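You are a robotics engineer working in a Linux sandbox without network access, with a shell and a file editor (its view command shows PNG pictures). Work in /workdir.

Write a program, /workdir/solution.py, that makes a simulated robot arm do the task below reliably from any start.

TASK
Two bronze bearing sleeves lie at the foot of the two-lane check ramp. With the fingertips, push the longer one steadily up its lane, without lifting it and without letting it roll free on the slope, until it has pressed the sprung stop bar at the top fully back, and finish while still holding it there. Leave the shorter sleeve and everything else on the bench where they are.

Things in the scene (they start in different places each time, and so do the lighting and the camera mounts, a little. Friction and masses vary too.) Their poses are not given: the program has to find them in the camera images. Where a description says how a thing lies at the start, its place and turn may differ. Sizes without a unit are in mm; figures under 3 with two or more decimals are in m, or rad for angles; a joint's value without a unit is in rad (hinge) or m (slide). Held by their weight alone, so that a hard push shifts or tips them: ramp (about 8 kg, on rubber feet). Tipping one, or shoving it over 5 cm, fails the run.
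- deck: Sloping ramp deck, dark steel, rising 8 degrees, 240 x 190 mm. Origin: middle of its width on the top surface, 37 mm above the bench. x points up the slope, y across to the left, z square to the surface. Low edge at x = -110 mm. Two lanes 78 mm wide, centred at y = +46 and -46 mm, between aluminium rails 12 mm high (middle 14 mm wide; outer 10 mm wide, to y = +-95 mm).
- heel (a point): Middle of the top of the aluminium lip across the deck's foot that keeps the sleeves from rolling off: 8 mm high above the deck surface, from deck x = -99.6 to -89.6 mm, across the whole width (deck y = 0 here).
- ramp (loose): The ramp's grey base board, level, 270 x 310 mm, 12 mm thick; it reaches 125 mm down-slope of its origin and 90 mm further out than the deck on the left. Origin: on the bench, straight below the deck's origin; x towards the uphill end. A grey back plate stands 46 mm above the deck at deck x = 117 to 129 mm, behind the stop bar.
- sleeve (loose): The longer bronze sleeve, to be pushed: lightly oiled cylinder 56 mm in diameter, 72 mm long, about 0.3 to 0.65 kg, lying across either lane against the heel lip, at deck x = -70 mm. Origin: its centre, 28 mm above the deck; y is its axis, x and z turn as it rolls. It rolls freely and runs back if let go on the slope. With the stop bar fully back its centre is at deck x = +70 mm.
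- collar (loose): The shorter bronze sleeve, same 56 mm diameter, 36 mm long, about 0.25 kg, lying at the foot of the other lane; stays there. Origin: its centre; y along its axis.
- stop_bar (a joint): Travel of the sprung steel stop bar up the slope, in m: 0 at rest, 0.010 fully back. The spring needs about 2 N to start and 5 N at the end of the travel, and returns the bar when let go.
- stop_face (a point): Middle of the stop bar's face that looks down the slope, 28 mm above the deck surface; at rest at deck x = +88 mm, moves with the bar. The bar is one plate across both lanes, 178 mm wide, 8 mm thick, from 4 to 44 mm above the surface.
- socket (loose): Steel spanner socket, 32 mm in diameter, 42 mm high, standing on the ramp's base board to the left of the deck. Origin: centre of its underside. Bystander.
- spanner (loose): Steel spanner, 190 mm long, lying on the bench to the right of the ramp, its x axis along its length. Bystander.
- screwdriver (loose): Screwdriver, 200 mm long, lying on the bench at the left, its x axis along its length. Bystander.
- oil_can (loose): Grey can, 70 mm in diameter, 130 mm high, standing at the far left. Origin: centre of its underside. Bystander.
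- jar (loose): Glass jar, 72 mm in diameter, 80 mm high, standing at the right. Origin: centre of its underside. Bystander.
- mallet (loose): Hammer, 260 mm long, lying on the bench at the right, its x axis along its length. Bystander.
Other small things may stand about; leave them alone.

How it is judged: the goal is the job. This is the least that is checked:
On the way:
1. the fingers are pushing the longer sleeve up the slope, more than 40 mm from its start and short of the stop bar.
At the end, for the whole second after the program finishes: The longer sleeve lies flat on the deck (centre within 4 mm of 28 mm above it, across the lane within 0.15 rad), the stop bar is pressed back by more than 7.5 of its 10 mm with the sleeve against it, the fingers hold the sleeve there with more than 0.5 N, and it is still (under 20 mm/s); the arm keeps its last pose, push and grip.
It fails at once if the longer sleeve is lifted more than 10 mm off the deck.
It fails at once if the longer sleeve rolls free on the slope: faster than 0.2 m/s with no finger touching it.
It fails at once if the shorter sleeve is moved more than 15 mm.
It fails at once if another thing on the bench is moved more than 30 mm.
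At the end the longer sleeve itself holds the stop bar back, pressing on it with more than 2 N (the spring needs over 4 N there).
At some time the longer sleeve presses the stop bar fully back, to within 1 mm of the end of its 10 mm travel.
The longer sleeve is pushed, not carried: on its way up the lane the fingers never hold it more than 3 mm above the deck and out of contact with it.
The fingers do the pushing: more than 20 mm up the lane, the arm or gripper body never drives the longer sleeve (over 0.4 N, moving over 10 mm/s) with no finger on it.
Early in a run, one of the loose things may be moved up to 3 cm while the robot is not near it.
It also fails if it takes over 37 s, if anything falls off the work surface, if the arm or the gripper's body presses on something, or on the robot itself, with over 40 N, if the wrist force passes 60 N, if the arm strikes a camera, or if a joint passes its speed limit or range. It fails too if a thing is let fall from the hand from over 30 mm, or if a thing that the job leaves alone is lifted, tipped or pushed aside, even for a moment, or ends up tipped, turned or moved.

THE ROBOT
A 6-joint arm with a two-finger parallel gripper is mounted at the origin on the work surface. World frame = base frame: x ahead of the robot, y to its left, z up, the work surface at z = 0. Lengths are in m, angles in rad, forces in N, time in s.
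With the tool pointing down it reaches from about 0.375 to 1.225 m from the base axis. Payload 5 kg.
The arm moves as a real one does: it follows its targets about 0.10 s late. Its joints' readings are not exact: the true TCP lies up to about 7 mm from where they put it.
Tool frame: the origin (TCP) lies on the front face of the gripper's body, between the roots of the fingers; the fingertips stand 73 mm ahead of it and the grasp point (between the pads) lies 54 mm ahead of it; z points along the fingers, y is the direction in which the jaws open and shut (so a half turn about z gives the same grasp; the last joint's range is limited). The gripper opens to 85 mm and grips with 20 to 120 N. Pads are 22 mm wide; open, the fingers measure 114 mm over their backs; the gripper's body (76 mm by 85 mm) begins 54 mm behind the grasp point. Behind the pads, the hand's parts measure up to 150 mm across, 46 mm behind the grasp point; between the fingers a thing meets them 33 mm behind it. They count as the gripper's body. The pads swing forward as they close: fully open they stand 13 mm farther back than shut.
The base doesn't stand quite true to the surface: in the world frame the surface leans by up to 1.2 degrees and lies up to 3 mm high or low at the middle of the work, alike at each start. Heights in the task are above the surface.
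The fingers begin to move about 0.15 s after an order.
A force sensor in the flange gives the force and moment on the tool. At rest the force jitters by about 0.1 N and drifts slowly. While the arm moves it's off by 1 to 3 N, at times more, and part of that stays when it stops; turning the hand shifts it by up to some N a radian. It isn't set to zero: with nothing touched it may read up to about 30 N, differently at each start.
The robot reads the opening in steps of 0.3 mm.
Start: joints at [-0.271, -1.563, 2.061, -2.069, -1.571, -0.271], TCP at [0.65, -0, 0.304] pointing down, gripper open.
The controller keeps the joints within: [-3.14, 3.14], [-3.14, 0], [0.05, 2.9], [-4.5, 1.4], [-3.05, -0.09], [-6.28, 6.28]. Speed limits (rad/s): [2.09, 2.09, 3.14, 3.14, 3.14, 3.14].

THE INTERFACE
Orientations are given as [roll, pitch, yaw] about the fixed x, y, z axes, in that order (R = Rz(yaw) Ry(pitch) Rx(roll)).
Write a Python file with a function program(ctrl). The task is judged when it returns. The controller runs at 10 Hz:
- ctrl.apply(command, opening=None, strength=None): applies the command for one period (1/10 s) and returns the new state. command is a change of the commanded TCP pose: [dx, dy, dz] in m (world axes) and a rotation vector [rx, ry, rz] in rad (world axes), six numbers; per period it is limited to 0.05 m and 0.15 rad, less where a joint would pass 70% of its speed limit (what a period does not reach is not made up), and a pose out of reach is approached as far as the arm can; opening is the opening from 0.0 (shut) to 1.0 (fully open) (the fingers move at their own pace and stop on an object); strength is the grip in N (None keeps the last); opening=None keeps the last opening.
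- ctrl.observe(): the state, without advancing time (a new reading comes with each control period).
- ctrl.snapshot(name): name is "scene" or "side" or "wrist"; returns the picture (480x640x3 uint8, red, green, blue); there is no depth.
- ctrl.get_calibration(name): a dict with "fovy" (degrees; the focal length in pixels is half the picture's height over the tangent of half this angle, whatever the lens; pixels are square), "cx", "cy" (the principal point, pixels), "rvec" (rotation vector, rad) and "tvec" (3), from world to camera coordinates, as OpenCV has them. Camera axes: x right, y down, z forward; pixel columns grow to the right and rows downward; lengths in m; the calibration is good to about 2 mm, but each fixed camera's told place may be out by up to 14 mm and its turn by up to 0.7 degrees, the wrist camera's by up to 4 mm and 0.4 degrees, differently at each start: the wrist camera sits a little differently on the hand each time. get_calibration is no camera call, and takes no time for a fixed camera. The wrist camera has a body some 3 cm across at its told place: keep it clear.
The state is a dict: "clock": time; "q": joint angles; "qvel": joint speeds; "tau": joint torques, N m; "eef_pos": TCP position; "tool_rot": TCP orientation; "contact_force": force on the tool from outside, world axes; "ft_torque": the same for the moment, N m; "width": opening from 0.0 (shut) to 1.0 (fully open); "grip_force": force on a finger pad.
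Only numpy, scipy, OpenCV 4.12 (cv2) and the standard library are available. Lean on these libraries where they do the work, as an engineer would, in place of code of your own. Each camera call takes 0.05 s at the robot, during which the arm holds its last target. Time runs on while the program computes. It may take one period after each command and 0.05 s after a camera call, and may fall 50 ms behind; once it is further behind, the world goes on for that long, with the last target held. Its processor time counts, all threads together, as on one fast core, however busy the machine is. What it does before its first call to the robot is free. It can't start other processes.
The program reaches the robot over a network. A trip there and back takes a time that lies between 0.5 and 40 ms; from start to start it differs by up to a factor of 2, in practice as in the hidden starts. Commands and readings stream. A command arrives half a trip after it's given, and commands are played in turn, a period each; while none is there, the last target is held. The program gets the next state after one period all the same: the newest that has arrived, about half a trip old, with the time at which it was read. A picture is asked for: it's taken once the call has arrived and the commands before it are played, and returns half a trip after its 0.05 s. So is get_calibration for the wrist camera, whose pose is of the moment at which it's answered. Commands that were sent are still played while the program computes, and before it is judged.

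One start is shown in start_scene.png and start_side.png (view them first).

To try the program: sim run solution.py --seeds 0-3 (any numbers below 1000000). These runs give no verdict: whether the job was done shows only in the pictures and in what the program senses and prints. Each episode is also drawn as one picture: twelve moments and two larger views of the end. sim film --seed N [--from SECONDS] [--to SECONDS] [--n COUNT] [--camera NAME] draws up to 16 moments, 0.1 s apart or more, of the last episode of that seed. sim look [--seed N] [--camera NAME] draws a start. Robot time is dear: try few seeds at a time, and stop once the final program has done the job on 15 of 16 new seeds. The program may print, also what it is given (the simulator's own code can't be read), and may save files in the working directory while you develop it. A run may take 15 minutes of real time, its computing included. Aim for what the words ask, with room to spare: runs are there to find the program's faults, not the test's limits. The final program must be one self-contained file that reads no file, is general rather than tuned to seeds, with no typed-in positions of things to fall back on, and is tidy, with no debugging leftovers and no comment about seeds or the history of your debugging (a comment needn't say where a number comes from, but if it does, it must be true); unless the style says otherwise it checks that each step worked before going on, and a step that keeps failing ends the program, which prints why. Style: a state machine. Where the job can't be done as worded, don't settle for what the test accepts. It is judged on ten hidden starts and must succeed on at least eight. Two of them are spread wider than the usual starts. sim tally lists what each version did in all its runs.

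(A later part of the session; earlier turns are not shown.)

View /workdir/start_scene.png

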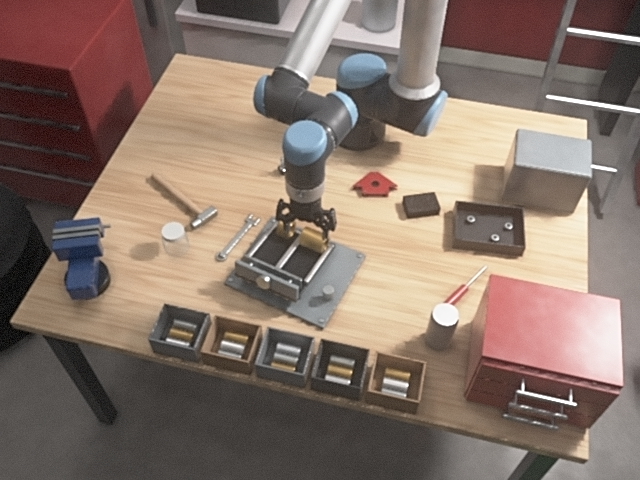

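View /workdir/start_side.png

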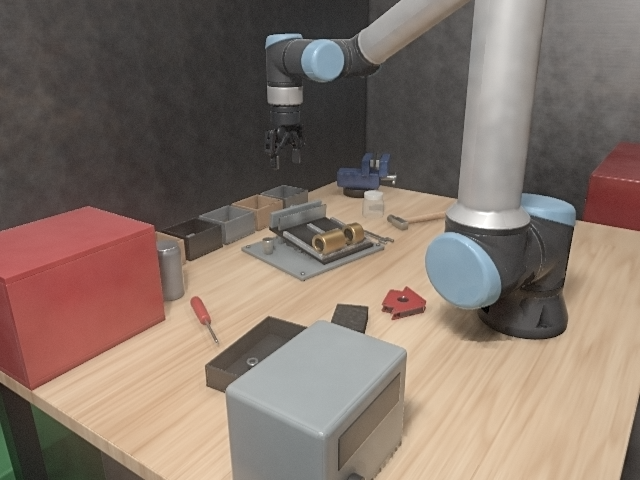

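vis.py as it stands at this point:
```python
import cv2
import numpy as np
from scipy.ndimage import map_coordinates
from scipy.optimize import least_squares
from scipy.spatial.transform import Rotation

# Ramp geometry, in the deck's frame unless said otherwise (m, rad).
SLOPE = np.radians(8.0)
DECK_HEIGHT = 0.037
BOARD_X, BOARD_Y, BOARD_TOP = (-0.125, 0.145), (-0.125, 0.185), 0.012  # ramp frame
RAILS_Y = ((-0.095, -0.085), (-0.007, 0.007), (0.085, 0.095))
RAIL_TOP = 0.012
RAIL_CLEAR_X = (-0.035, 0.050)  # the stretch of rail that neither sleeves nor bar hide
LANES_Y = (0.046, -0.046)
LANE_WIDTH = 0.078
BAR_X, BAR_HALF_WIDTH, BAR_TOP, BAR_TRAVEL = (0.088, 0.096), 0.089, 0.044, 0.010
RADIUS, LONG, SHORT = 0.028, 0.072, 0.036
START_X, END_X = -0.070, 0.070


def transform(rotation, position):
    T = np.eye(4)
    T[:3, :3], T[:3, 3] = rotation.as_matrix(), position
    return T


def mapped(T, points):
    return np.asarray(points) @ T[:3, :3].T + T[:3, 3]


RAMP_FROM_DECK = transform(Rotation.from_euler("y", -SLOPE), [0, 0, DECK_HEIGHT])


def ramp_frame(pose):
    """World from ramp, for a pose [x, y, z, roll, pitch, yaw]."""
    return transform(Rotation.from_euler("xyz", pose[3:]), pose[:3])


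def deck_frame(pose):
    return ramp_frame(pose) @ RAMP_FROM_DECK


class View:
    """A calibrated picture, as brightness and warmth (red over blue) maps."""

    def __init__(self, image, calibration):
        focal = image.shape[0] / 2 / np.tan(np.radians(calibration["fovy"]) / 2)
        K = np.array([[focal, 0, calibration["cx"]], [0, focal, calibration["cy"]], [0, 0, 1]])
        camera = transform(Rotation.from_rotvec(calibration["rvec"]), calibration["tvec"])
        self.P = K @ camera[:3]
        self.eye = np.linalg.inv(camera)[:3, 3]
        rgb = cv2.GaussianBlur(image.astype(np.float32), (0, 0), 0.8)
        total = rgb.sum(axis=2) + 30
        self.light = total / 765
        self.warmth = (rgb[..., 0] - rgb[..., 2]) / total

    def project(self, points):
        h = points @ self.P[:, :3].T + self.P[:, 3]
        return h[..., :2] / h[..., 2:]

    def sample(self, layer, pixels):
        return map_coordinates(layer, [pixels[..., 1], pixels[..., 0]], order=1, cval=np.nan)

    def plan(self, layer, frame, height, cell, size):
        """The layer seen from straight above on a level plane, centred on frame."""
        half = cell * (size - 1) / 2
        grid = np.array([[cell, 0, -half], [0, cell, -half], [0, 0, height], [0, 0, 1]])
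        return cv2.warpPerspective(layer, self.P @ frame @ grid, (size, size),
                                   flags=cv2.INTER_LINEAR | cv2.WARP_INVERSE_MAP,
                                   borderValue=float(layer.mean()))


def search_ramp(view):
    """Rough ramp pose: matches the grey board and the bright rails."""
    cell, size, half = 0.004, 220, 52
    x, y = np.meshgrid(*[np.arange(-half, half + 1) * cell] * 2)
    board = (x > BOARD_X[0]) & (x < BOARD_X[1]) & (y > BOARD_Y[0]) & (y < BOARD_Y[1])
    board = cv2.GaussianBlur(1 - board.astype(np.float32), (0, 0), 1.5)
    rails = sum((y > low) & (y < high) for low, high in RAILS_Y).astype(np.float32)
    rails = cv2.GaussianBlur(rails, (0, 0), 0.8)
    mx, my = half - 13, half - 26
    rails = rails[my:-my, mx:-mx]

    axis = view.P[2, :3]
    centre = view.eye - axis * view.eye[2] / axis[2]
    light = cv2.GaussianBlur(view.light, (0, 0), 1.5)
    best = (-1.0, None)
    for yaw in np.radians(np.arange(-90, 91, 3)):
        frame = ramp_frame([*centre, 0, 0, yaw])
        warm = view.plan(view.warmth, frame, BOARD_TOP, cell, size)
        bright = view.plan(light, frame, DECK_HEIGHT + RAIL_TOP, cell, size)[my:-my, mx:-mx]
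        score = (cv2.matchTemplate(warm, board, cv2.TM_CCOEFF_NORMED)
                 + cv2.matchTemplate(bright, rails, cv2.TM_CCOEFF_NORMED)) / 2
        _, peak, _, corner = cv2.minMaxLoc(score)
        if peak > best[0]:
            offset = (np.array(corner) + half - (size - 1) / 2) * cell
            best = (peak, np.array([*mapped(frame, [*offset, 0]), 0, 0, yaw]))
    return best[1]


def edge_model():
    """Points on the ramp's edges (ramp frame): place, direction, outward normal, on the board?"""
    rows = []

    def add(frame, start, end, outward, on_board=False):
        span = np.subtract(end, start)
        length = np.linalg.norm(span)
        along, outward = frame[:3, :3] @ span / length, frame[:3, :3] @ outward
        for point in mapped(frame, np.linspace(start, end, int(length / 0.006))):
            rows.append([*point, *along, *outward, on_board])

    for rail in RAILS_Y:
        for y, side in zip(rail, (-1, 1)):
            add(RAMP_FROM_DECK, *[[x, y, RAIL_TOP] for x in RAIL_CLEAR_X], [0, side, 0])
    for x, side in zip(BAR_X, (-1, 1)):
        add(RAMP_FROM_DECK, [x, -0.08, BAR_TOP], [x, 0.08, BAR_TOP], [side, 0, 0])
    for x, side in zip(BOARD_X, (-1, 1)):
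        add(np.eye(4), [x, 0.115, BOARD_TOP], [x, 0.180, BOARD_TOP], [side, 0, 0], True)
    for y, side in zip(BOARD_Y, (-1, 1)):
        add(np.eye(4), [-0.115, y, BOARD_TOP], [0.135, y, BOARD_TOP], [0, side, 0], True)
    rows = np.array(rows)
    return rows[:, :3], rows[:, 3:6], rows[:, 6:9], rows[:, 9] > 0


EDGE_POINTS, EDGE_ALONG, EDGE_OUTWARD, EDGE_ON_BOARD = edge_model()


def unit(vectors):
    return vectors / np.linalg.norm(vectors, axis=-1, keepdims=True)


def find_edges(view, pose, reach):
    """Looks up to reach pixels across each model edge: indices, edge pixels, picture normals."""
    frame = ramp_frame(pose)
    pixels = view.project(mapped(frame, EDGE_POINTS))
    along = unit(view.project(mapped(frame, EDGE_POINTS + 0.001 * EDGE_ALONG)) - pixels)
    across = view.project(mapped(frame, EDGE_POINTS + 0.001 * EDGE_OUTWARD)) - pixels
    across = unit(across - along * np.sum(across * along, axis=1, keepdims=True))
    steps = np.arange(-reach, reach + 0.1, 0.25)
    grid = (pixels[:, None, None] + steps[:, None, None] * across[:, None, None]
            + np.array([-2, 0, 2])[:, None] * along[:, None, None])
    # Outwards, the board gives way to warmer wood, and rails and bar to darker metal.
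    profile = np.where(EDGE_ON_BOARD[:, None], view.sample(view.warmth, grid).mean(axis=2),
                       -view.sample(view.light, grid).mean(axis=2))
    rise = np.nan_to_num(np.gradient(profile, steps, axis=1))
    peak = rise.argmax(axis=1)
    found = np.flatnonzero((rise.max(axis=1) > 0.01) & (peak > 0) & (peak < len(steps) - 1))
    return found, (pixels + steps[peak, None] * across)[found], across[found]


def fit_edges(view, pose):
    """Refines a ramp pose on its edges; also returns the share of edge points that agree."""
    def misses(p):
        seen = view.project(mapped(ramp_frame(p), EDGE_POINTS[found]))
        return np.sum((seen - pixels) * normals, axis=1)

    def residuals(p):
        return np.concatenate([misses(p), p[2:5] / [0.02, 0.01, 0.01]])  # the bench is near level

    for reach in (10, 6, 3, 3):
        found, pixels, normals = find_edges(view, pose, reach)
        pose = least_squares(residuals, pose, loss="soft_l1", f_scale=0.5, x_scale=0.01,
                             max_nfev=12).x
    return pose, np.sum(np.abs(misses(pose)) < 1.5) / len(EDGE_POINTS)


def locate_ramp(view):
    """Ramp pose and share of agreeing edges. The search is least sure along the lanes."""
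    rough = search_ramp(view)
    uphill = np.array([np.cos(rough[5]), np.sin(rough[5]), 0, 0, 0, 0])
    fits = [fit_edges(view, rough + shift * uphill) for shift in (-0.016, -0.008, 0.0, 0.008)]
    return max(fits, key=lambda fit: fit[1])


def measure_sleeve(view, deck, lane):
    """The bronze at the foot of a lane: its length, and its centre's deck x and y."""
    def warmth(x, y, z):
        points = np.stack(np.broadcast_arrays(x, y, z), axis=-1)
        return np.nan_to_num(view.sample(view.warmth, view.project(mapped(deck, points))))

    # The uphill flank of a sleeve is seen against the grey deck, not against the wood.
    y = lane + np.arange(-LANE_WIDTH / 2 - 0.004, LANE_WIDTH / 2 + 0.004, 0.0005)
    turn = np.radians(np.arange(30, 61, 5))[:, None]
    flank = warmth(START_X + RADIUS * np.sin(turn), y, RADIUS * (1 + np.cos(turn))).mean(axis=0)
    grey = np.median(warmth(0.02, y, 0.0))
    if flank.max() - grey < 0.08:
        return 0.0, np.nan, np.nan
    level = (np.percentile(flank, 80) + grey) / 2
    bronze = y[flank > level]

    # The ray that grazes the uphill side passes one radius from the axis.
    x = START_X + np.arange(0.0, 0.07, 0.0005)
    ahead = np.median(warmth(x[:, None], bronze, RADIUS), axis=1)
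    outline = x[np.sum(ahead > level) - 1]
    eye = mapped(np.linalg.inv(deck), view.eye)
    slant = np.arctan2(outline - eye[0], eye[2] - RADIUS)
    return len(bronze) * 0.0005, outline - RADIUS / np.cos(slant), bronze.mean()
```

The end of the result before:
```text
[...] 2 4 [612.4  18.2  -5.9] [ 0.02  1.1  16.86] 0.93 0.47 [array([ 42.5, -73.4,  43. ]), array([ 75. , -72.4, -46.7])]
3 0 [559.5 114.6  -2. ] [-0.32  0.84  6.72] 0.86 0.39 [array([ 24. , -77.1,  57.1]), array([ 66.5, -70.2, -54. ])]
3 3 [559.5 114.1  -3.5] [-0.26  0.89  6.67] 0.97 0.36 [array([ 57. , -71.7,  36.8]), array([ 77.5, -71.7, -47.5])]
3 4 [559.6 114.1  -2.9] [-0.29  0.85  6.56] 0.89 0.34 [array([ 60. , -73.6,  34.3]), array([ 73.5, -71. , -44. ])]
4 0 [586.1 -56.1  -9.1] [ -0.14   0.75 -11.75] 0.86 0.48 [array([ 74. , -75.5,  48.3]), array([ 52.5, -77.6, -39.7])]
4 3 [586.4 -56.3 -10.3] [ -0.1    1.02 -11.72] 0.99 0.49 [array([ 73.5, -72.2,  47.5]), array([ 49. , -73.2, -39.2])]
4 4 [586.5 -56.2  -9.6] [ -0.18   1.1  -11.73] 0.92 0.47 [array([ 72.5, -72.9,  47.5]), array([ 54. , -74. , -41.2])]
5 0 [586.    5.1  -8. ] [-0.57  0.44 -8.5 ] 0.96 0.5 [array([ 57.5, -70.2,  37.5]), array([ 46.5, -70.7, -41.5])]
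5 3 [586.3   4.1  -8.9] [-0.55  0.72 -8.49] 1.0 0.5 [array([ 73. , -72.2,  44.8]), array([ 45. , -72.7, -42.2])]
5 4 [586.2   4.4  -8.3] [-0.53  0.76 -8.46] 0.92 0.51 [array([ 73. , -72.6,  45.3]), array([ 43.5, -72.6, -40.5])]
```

```bash
cd /workdir; sed -i 's/warmth(0.02, y, 0.0)/warmth(-0.01, y, 0.0)/' vis.py
cat > head.py <<'E'
"""Pushes the longer bronze sleeve up its lane of the check ramp and holds it on the stop bar.

The wrist camera finds the ramp from its edges and tells the sleeves apart. The fingers, a
little apart so that the sleeve stays square, come down behind it and push along the deck. The
wrist force tells when the stop bar is fully back, and a last picture confirms it.
"""
E
cat > ctl.py <<'E'


class Arm:
    """Moves the commanded TCP pose and reads the force since the last tare."""

    def __init__(self, ctrl):
        self.ctrl = ctrl
        self.state = ctrl.observe()
        self.position = np.array(self.state["eef_pos"])
        self.rotation = Rotation.from_euler("xyz", self.state["tool_rot"])
        self.zero = np.array(self.state["contact_force"])

    @property
    def force(self):
        return self.state["contact_force"] - self.zero

    def step(self, shift=(0, 0, 0), turn=(0, 0, 0), opening=None):
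        self.state = self.ctrl.apply([*shift, *turn], opening=opening)
        self.position = self.position + shift
        self.rotation = Rotation.from_rotvec(turn) * self.rotation

    def wait(self, seconds):
        """Holds still; returns the mean raw force of the last three readings."""
        readings = []
        for _ in range(round(seconds / PERIOD)):
            self.step()
            readings.append(self.state["contact_force"])
        return np.mean(readings[-3:], axis=0)

    def tare(self):
        self.zero = self.wait(0.3)

    def move(self, position, rotation, speed, opening=None, force_limit=15.0):
        """A smooth straight move; False if it met something or did not arrive."""
        shift = position - self.position
        turn = (rotation * self.rotation.inv()).as_rotvec()
        seconds = max(np.linalg.norm(shift) / speed, np.linalg.norm(turn) / TURN_SPEED, 0.5)
        phase = np.linspace(0, np.pi, int(np.ceil(seconds / PERIOD)) + 1)
        for share in -np.diff(np.cos(phase)) / 2:
            self.step(share * shift, share * turn, opening)
            if np.linalg.norm(self.force) > force_limit:
                return False
        self.wait(0.4)
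        return np.linalg.norm(self.state["eef_pos"] - position) < 0.003

    def look(self):
        return View(self.ctrl.snapshot("wrist"), self.ctrl.get_calibration("wrist"))


class StepFailed(Exception):
    """A state's check failed; retry names the state to go back to, if there is one."""

    def __init__(self, why, retry=None):
        super().__init__(why)
        self.retry = retry


class Job:
    """The state machine: each state does one step, checks it and returns the next state."""

    def __init__(self, ctrl):
        self.arm = Arm(ctrl)
        self.home = self.arm.position
        self.ramp = None    # pose of the ramp
        self.deck = None    # world from deck
        self.lane = None    # deck y of the longer sleeve's lane
        self.surveys = 0

    def run(self):
        state, failures = self.survey, Counter()
        while state:
            try:
                state = state()
            except StepFailed as failure:
                name = state.__name__
                failures[name] += 1
                if failure.retry is None or failures[name] >= ATTEMPTS:
                    print(f"Stopped in '{name}': {failure}")
                    return
                print(f"Retrying after '{name}': {failure}")
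                state = failure.retry

    def move_fingertips(self, x, z, speed, **options):
        """Moves the fingertips to deck x and z in the sleeve's lane, square to the deck."""
        position = mapped(self.deck, [x, self.lane, z + FINGER_LENGTH])
        rotation = Rotation.from_matrix(self.deck[:3, :3]) * TOOL_DOWN
        return self.arm.move(position, rotation, speed, **options)

    def sleeve_x(self):
        """Deck x of the centre of a sleeve that lies against the fingers."""
        return mapped(np.linalg.inv(self.deck), self.arm.state["eef_pos"])[0] + REACH

    def resistance(self):
        return -self.arm.force @ self.deck[:3, 0]

    def see_ramp(self, least_share):
        view = self.arm.look()
        pose, share = locate_ramp(view)
        if share < least_share:
            raise StepFailed(f"only {share:.0%} of the ramp's edges were seen", self.survey)
        self.ramp, self.deck = pose, deck_frame(pose)
        return view

    def survey(self):
        """Draws back and up so that the fingers hide little, and finds the ramp."""
        offset = SURVEY_OFFSETS[self.surveys % len(SURVEY_OFFSETS)]
        self.surveys += 1
        if not self.arm.move(self.home + offset, TOOL_DOWN, TRAVEL_SPEED, opening=1.0):
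            raise StepFailed("the arm did not reach the survey pose")
        self.see_ramp(0.5)
        return self.inspect

    def inspect(self):
        """Measures the ramp from straight above and picks the lane of the longer sleeve."""
        rotation = Rotation.from_euler("z", self.ramp[5]) * TOOL_DOWN
        if not self.arm.move(mapped(ramp_frame(self.ramp), INSPECT_AT), rotation, TRAVEL_SPEED):
            raise StepFailed("the arm did not reach the pose above the ramp")
        view = self.see_ramp(0.75)
        short, long = sorted((measure_sleeve(view, self.deck, lane)[0], lane) for lane in LANES_Y)
        if long[0] < 0.85 * LONG or long[0] - short[0] < (LONG - SHORT) / 3:
            raise StepFailed("the two sleeves could not be told apart", self.survey)
        self.lane = long[1]
        return self.hover

    def hover(self):
        """Brings the fingers above the gap behind the sleeve and sees that nothing has moved."""
        if not self.move_fingertips(BEHIND_X, HOVER_Z, TRAVEL_SPEED, opening=OPENING):
            raise StepFailed("the arm did not get above the sleeve", self.survey)
        if abs(self.arm.state["width"] - OPENING) > 0.05:
            raise StepFailed("the fingers did not take their opening", self.hover)
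        length, x, y = measure_sleeve(self.arm.look(), self.deck, self.lane)
        if not (length > 0.85 * LONG and abs(x - START_X) < 0.007 and abs(y - self.lane) < 0.006):
            raise StepFailed("the sleeve is not where it was seen", self.survey)
        return self.descend

    def descend(self):
        """Lowers the fingertips behind the sleeve, to below its axis and above the rails."""
        self.arm.tare()
        if not self.move_fingertips(BEHIND_X, PUSH_Z, DESCENT_SPEED, force_limit=6.0):
            self.move_fingertips(BEHIND_X, HOVER_Z, TRAVEL_SPEED, force_limit=np.inf)
            raise StepFailed("the fingers met something on the way down", self.survey)
        self.arm.tare()
        return self.push

    def push(self):
        """Pushes steadily up the lane, easing off as the sleeve nears the stop bar."""
        speed = 0.0
        while (left := END_X - BAR_TRAVEL - self.sleeve_x()) > 0:
            speed = min(speed + PUSH_SPEED / 5, PUSH_SPEED, PRESS_SPEED + 1.5 * left)
            self.arm.step(self.deck[:3, 0] * speed * PERIOD)
            if self.resistance() > SEATED_FORCE:
                raise StepFailed("the sleeve is blocked short of the stop bar")
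            if self.arm.state["clock"] > DEADLINE:
                raise StepFailed("time ran out on the slope")
        return self.press

    def press(self):
        """Creeps on against the spring until the force shows the end of the bar's travel."""
        while (force := self.resistance()) < SEATED_FORCE:
            if self.sleeve_x() > END_X + 0.012 or self.arm.state["clock"] > DEADLINE:
                raise StepFailed("the end of the bar's travel was not felt")
            self.arm.step(self.deck[:3, 0] * PRESS_SPEED * PERIOD)
        return self.hold

    def hold(self):
        self.arm.wait(1.0)
        return None


def program(ctrl):
    Job(ctrl).run()
E
cat > consts.py <<'E'

# Hand and motion.
PERIOD = 0.1
TOOL_DOWN = Rotation.from_euler("x", np.pi)
OPENING = 0.42          # the pads touch the sleeve about halfway from its middle to its ends
FINGER_LENGTH = 0.071   # TCP to fingertips at that opening
REACH = 0.011 + RADIUS  # fingers' middle to the centre of the sleeve they push
BEHIND_X = START_X - REACH - 0.013
HOVER_Z, PUSH_Z = 0.080, 0.019  # fingertips above the deck
SURVEY_OFFSETS = np.array([[-0.08, 0, 0.08], [-0.12, 0, 0.14], [-0.02, 0, 0.14]])  # from the start
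INSPECT_AT = (-0.04, -0.01, 0.30)  # TCP in the ramp's frame
TRAVEL_SPEED, TURN_SPEED, DESCENT_SPEED = 0.15, 0.5, 0.04
PUSH_SPEED, PRESS_SPEED = 0.025, 0.003
SEATED_FORCE = 12.0     # more than spring, slope and friction together
ATTEMPTS, DEADLINE = 3, 34.0
E
cat > build.py <<'E'
v=open('vis.py').read()
m="START_X, END_X = -0.070, 0.070\n"
s=open('head.py').read()+"from collections import Counter\n\n"+v.replace(m,m+open('consts.py').read())+open('ctl.py').read()
open('solution.py','w').write(s)
open('dev.py','w').write(s+open('devtail.py').read())
E
cat > devtail.py <<'E'


import pickle, os
PROBE=True
def program(ctrl):
    log=[];pics=[]
    job=Job(ctrl); arm=job.arm
    st=arm.step
    def step(*a,**k):
        st(*a,**k)
        if job.deck is not None:
            log.append([arm.state['clock'],job.sleeve_x(),*(job.deck[:3,:3].T@arm.force),*(job.deck[:3,:3].T@arm.state['ft_torque'])])
    arm.step=step
    def look():
        im=ctrl.snapshot('wrist');c=ctrl.get_calibration('wrist');pics.append((im,c,arm.state));return View(im,c)
    arm.look=look
    if PROBE:
        hv=job.hover
        def hover():
            job.move_fingertips(0.01,0.08,0.15,opening=OPENING);job.move_fingertips(0.01,0.012,0.08);arm.tare()
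            while abs(arm.force[2])<2.0: arm.step(-job.deck[:3,2]*0.0005)
            print('touch at tip z',mapped(np.linalg.inv(job.deck),arm.state['eef_pos'])[2]-FINGER_LENGTH)
            job.move_fingertips(0.01,0.08,0.15,force_limit=99)
            job.hover=hv
            return hv
        job.hover=hover
    job.run()
    look()
    print('ramp',job.ramp.round(4),'lane',job.lane,'end x',job.sleeve_x(),'F',job.resistance())
    pickle.dump((np.array(log),pics,job.ramp,job.lane),open('data/r_%03d.pkl'%len([f for f in os.listdir('data') if f[0]=='r']),'wb'))
E
python3 build.py; sim run dev.py --seeds 0-2
```

```text
seed 0: ran (26.31 s, 0.37 s of it while the program computed)
  peaks (forces smoothed over 0.04 s; joint_speed as a share of its limit): {'wrist_N': 33.35, 'joint_speed': 0.24}
  printed:
    touch at tip z 0.0028026981568025494
    ramp [ 0.5151 -0.0268 -0.0046 -0.0059  0.0169 -0.322 ] lane -0.046 end x 0.0724447485813556 F 15.473281688989125
seed 1: ran (25.93 s, 0.49 s of it while the program computed)
  peaks (forces smoothed over 0.04 s; joint_speed as a share of its limit): {'wrist_N': 17.86, 'joint_speed': 0.2}
  printed:
    touch at tip z 0.004153167851118356
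    ramp [ 0.612   0.0178 -0.0068  0.0008  0.0186  0.2934] lane -0.046 end x 0.0728244396038504 F 16.649811187413253
seed 2: ran (26.32 s, 0.58 s of it while the program computed)
  peaks (forces smoothed over 0.04 s; joint_speed as a share of its limit): {'wrist_N': 15.62, 'joint_speed': 0.23}
  printed:
    touch at tip z 0.004642993891476585
    ramp [ 0.5631  0.034  -0.0073 -0.0126  0.0169 -0.2762] lane -0.046 end x 0.0735545137314336 F 14.691667366364655
seed 0 drawn, picture: /workdir/pics/film_9_0.png
seed 1 drawn, picture: /workdir/pics/film_9_1.png
seed 2 drawn, picture: /workdir/pics/film_9_2.png
3 run
```

```bash
cd /workdir; cat > plot.py <<'E'
import pickle,sys,cv2,numpy as np
np.set_printoptions(suppress=True,linewidth=150)
ims=[]
for a in sys.argv[1:]:
    log,pics,ramp,lane=pickle.load(open('data/r_%03d.pkl'%int(a),'rb'))
    ims.append(np.hstack([p[0][...,::-1] for p in pics[-3:]]))
    i=np.where(log[:,1]<-0.08)[0][-1]
    l=log[i:].copy();l[:,1]*=1000
    print(a);print(np.vstack([l[:-60:4],l[-60:-22:2],l[-22:]]).round(2))
cv2.imwrite('/tmp/o.png',np.vstack(ims))
E
python3 plot.py 0 1 2
```

View /tmp/o.png

View /workdir/pics/film_9_0.png

```text
0
[[ 13.   -80.4   -0.29  -0.31   0.06  -0.02   0.3   -0.11]
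 [ 13.4  -71.25  -0.28   0.08  -0.07  -0.02   0.29  -0.1 ]
 [ 13.8  -61.33  -1.48   0.11   0.1   -0.02   0.69  -0.1 ]
 [ 14.2  -51.33  -1.3    0.41   0.69  -0.02   0.68  -0.1 ]
 [ 14.6  -41.33  -1.42   0.58   0.13  -0.01   0.7   -0.1 ]
 [ 15.   -31.33  -1.62  -0.18   0.57  -0.02   0.68  -0.11]
 [ 15.4  -21.34  -1.4    0.27   0.43  -0.01   0.68  -0.1 ]
 [ 15.8  -11.34  -1.79   0.4   -0.04  -0.01   0.69  -0.1 ]
 [ 16.2   -1.34  -2.27   0.53   0.51  -0.02   0.69  -0.1 ]
 [ 16.6    8.66  -1.82   0.47   0.32  -0.01   0.68  -0.09]
 [ 17.    18.66  -1.79   0.39   0.75  -0.02   0.68  -0.11]
 [ 17.4   28.66  -1.78   0.02   0.25  -0.02   0.68  -0.1 ]
 [ 17.8   38.66  -1.87   0.69   0.51  -0.03   0.67  -0.09]
 [ 18.2   48.65  -1.41   0.04   0.72  -0.03   0.67  -0.1 ]
 [ 18.6   56.33  -1.87   0.45   0.32  -0.03   0.66  -0.1 ]
 [ 18.8   58.4   -1.57   0.06   0.12  -0.02   0.67  -0.1 ]
 [ 19.    59.71  -1.64   0.01   0.3   -0.03   0.67  -0.1 ]
 [ 19.2   60.56  -1.78  -0.03   0.56  -0.02   0.67  -0.11]
 [ 19.4   61.18  -1.45  -0.13   0.26  -0.02   0.69  -0.11]
 [ 19.6   61.77  -1.68  -0.04   0.58  -0.01   0.68  -0.11]
 [ 19.8   62.21  -4.67  -0.13   1.8   -0.01   1.48  -0.16]
 [ 20.    62.77  -4.93   0.34   1.67  -0.02   1.53  -0.16]
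 [ 20.2   63.35  -5.16   0.38   2.13  -0.01   1.58  -0.17]
 [ 20.4   63.93  -5.68   0.06   1.72  -0.02   1.65  -0.15]
 [ 20.6   64.52  -5.77   0.34   1.87  -0.03   1.71  -0.17]
 [ 20.8   65.1   -5.93  -0.2    2.11  -0.03   1.78  -0.17]
 [ 21.    65.68  -6.13   0.03   2.29  -0.04   1.83  -0.17]
 [ 21.2   66.27  -6.14   0.04   2.22  -0.05   1.91  -0.17]
 [ 21.4   66.85  -6.45   0.14   2.36  -0.07   1.96  -0.16]
 [ 21.6   67.44  -6.9    0.01   2.53  -0.07   2.03  -0.17]
 [ 21.8   68.03  -6.88   0.18   2.94  -0.07   2.09  -0.17]
 [ 22.    68.61  -7.25   0.03   2.87  -0.08   2.16  -0.17]
 [ 22.2   69.19  -7.45  -0.03   3.02  -0.08   2.21  -0.17]
 [ 22.4   69.77  -7.84   0.37   3.08  -0.08   2.29  -0.17]
 [ 22.5   70.07  -7.97   0.19   3.24  -0.09   2.32  -0.17]
 [ 22.6   70.36  -7.92   0.43   3.32  -0.09   2.34  -0.18]
 [ 22.7   70.65  -8.21   0.03   3.11  -0.1    2.38  -0.17]
 [ 22.8   70.94  -8.17   0.38   3.17  -0.1    2.4   -0.17]
 [ 22.9   71.23  -7.93   0.22   3.27  -0.1    2.43  -0.17]
 [ 23.    71.53  -8.44   0.23   3.48  -0.1    2.48  -0.17]
 [ 23.1   71.82  -8.56   0.41   3.49  -0.1    2.5   -0.16]
 [ 23.2   72.11  -8.33   0.41   3.39  -0.11   2.53  -0.17]
 [ 23.3   72.4   -8.56   0.43   3.4   -0.12   2.59  -0.17]
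 [ 23.4   72.55 -11.78  -0.32   4.41  -0.22   3.43  -0.18]
 [ 23.5   72.69 -14.44  -0.3    5.38  -0.31   4.1   -0.19]
 [ 23.6   72.8  -16.29  -0.71   6.04  -0.38   4.67  -0.18]
 [ 23.7   72.82 -16.67  -0.61   6.02  -0.41   4.77  -0.18]
 [ 23.8   72.82 -16.7   -0.62   6.33  -0.4    4.77  -0.18]
 [ 23.9   72.82 -16.65  -0.88   6.3   -0.4    4.78  -0.18]
 [ 24.    72.82 -16.6   -0.47   6.35  -0.4    4.77  -0.18]
 [ 24.1   72.82 -16.87  -0.89   6.46  -0.4    4.77  -0.18]
 [ 24.2   72.82 -16.62  -0.71   6.36  -0.4    4.78  -0.18]
 [ 24.3   72.83 -16.51  -0.86   6.51  -0.4    4.78  -0.19]
 [ 24.4   72.82 -16.44  -0.79   6.17  -0.4    4.77  -0.18]
 [ 24.5   72.82 -16.65  -0.58   6.12  -0.4    4.78  -0.19]]
1
[[ 13.46 -80.54  -0.8    0.01   0.14   0.18   0.25  -0.  ]
 [ 13.86 -71.45  -0.66  -0.29  -0.02   0.18   0.23   0.  ]
 [ 14.26 -61.62  -2.42  -0.26   0.73   0.19   0.75   0.01]
 [ 14.66 -51.62  -2.56  -0.27   0.6    0.19   0.75   0.01]
 [ 15.06 -41.62  -2.55   0.08   1.11   0.18   0.75   0.02]
 [ 15.46 -31.61  -2.19   0.18   1.14   0.18   0.75   0.01]
 [ 15.86 -21.62  -2.45  -0.04   0.73   0.19   0.75   0.02]
 [ 16.26 -11.62  -2.2   -0.12   0.96   0.19   0.75   0.02]
 [ 16.66  -1.61  -2.47  -0.02   0.95   0.2    0.75   0.01]
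 [ 17.06   8.38  -1.99  -0.07   1.3    0.2    0.73   0.01]
 [ 17.46  18.38  -2.44  -0.42   0.58   0.17   0.75   0.02]
 [ 17.86  28.39  -2.42   0.44   0.56   0.2    0.75   0.02]
 [ 18.26  38.38  -2.37  -0.43   0.84   0.18   0.75   0.01]
 [ 18.66  48.38  -2.27   0.08   0.36   0.2    0.75   0.02]
 [ 18.96  54.81  -1.78  -0.25   0.8    0.18   0.7    0.01]
 [ 19.16  57.48  -2.19  -0.17   0.91   0.19   0.71   0.01]
 [ 19.36  59.17  -2.66  -0.38   0.18   0.18   0.73   0.01]
 [ 19.56  60.24  -1.96   0.06   0.98   0.19   0.74   0.01]
 [ 19.76  60.92  -2.21   0.16   0.73   0.19   0.74   0.01]
 [ 19.96  61.52  -2.19   0.09   1.21   0.2    0.74   0.01]
 [ 20.16  61.89  -5.55   0.23   2.87   0.18   1.67  -0.01]
 [ 20.36  62.42  -6.11   0.13   3.09   0.18   1.73  -0.02]
 [ 20.56  63.    -5.92  -0.03   3.08   0.17   1.8   -0.03]
 [ 20.76  63.58  -5.98   0.07   3.02   0.19   1.85  -0.04]
 [ 20.96  64.16  -6.39   0.01   3.27   0.18   1.91  -0.03]
 [ 21.16  64.74  -6.8   -0.15   3.3    0.17   1.99  -0.03]
 [ 21.36  65.32  -7.18   0.08   3.85   0.18   2.07  -0.03]
 [ 21.56  65.89  -7.41   0.18   3.55   0.18   2.12  -0.04]
 [ 21.76  66.47  -7.75   0.32   3.72   0.18   2.19  -0.03]
 [ 21.96  67.05  -7.76   0.46   3.74   0.18   2.26  -0.04]
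 [ 22.16  67.62  -8.26   0.15   3.65   0.17   2.31  -0.04]
 [ 22.36  68.2   -8.54   0.31   4.01   0.18   2.37  -0.04]
 [ 22.56  68.78  -8.4   -0.11   3.93   0.17   2.43  -0.04]
 [ 22.76  69.36  -9.15   0.03   4.16   0.16   2.51  -0.03]
 [ 22.86  69.65  -8.74   0.33   3.96   0.16   2.55  -0.04]
 [ 22.96  69.94  -9.47   0.18   4.09   0.16   2.57  -0.04]
 [ 23.06  70.23  -9.26  -0.34   4.36   0.15   2.6   -0.04]
 [ 23.16  70.52  -9.44  -0.17   4.41   0.15   2.62  -0.04]
 [ 23.26  70.81  -9.45  -0.16   4.33   0.16   2.67  -0.04]
 [ 23.36  71.1   -9.45  -0.08   4.39   0.15   2.7   -0.04]
 [ 23.46  71.38  -9.6   -0.12   4.61   0.15   2.73  -0.04]
 [ 23.56  71.67  -9.58  -0.09   4.49   0.15   2.76  -0.04]
 [ 23.66  71.96  -9.93  -0.31   4.31   0.14   2.79  -0.04]
 [ 23.76  72.2  -11.38  -0.46   4.96   0.09   3.24  -0.05]
 [ 23.86  72.31 -13.54  -0.87   5.7    0.01   3.78  -0.05]
 [ 23.96  72.42 -15.15  -0.66   6.53  -0.05   4.29  -0.06]
 [ 24.06  72.45 -15.77  -1.15   6.67  -0.09   4.38  -0.06]
 [ 24.16  72.45 -15.82  -1.14   7.11  -0.08   4.4   -0.06]
 [ 24.26  72.45 -15.79  -1.08   6.62  -0.07   4.41  -0.06]
 [ 24.36  72.45 -15.88  -0.95   6.67  -0.07   4.38  -0.06]
 [ 24.46  72.45 -15.75  -1.12   6.71  -0.05   4.39  -0.05]
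 [ 24.56  72.45 -15.81  -0.95   6.69  -0.05   4.39  -0.05]
 [ 24.66  72.44 -15.75  -0.67   6.69  -0.03   4.39  -0.05]
 [ 24.76  72.45 -15.99  -0.8    6.77  -0.02   4.39  -0.05]
 [ 24.86  72.44 -15.47  -0.72   6.77  -0.02   4.38  -0.05]]
2
[[ 13.1  -80.26  -0.24   0.34   0.21   0.2    0.25  -0.01]
 [ 13.5  -71.03  -0.43   0.14   0.06   0.2    0.23  -0.02]
 [ 13.9  -61.19  -1.71   0.46   0.87   0.21   0.67   0.  ]
 [ 14.3  -51.18  -1.89   0.74   0.86   0.22   0.67  -0.  ]
 [ 14.7  -41.18  -1.86   0.24   0.92   0.22   0.67  -0.  ]
 [ 15.1  -31.18  -3.01   0.64   1.13   0.21   0.67  -0.01]
 [ 15.5  -21.18  -2.39   0.61   1.33   0.21   0.67  -0.01]
 [ 15.9  -11.18  -2.06   0.9    0.95   0.22   0.67  -0.01]
 [ 16.3   -1.18  -1.73   0.39   1.02   0.22   0.66  -0.01]
 [ 16.7    8.82  -2.26   0.25   0.98   0.21   0.67  -0.01]
 [ 17.1   18.82  -2.09   0.8    0.64   0.21   0.66  -0.01]
 [ 17.5   28.82  -1.72   0.12   0.27   0.22   0.67  -0.01]
 [ 17.9   38.82  -2.45   0.1    0.86   0.21   0.67  -0.01]
 [ 18.3   48.81  -2.12   0.59   1.23   0.21   0.66  -0.01]
 [ 18.7   56.32  -1.79  -0.11   0.94   0.21   0.64  -0.01]
 [ 19.    59.06  -2.25   0.43   0.61   0.21   0.65  -0.01]
 [ 19.2   60.11  -2.36   0.36   0.9    0.22   0.66  -0.01]
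 [ 19.4   60.8   -1.98   0.37   0.91   0.22   0.67  -0.  ]
 [ 19.6   61.41  -2.3    0.44   0.79   0.21   0.67  -0.01]
 [ 19.8   62.    -2.22   0.35   0.96   0.22   0.67  -0.01]
 [ 20.    62.61  -2.04   0.44   0.5    0.22   0.65  -0.01]
 [ 20.2   63.03  -5.49   0.1    2.52   0.15   1.53  -0.01]
 [ 20.4   63.51  -5.67   0.18   2.7    0.16   1.61  -0.01]
 [ 20.6   64.09  -5.93   0.08   2.7    0.17   1.68   0.  ]
 [ 20.8   64.67  -6.12  -0.09   3.02   0.18   1.74   0.  ]
 [ 21.    65.25  -6.34   0.18   3.08   0.18   1.79  -0.  ]
 [ 21.2   65.82  -6.9    0.08   3.07   0.18   1.87   0.01]
 [ 21.4   66.4   -6.86   0.2    3.06   0.18   1.94   0.01]
 [ 21.6   66.98  -7.35   0.09   3.66   0.19   2.01   0.01]
 [ 21.8   67.56  -7.33   0.05   3.47   0.2    2.07   0.01]
 [ 22.    68.13  -7.38  -0.07   3.9    0.2    2.15   0.01]
 [ 22.2   68.71  -7.94   0.09   3.99   0.2    2.21   0.01]
 [ 22.4   69.29  -7.92  -0.11   3.93   0.21   2.26   0.01]
 [ 22.6   69.87  -8.4   -0.32   3.95   0.21   2.35   0.02]
 [ 22.8   70.44  -8.56  -0.39   4.24   0.2    2.4    0.01]
 [ 22.9   70.74  -8.66  -0.08   4.19   0.2    2.42   0.02]
 [ 23.    71.02  -8.99  -0.17   4.67   0.2    2.47   0.02]
 [ 23.1   71.31  -8.93   0.17   4.52   0.21   2.51   0.02]
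 [ 23.2   71.6   -9.01   0.22   4.72   0.21   2.53   0.02]
 [ 23.3   71.89  -9.03   0.12   4.59   0.21   2.53   0.01]
 [ 23.4   72.18  -9.45   0.39   4.77   0.2    2.6    0.01]
 [ 23.5   72.47  -9.74  -0.1    5.15   0.21   2.63   0.01]
 [ 23.6   72.76  -9.84  -0.06   4.78   0.21   2.65   0.02]
 [ 23.7   73.04  -9.78   0.     5.22   0.21   2.7    0.01]
 [ 23.8   73.33 -10.54  -0.     5.48   0.19   2.97   0.01]
 [ 23.9   73.44 -12.91  -0.33   6.27   0.13   3.49   0.03]
 [ 24.    73.54 -14.29  -0.39   6.72   0.08   3.92   0.01]
 [ 24.1   73.55 -14.47  -0.57   6.88   0.07   3.98   0.02]
 [ 24.2   73.55 -14.73  -0.59   7.3    0.06   4.     0.02]
 [ 24.3   73.56 -14.66  -0.3    7.24   0.06   4.01   0.02]
 [ 24.4   73.55 -14.61  -0.58   7.07   0.06   4.     0.03]
 [ 24.5   73.55 -14.53  -0.57   7.09   0.07   4.     0.02]
 [ 24.6   73.56 -14.65  -0.54   7.23   0.05   4.     0.02]
 [ 24.7   73.56 -14.36  -0.23   6.99   0.05   4.     0.02]
 [ 24.8   73.56 -14.54  -0.3    7.09   0.06   4.01   0.02]
 [ 24.9   73.55 -14.69  -0.45   7.11   0.06   4.     0.02]]
```

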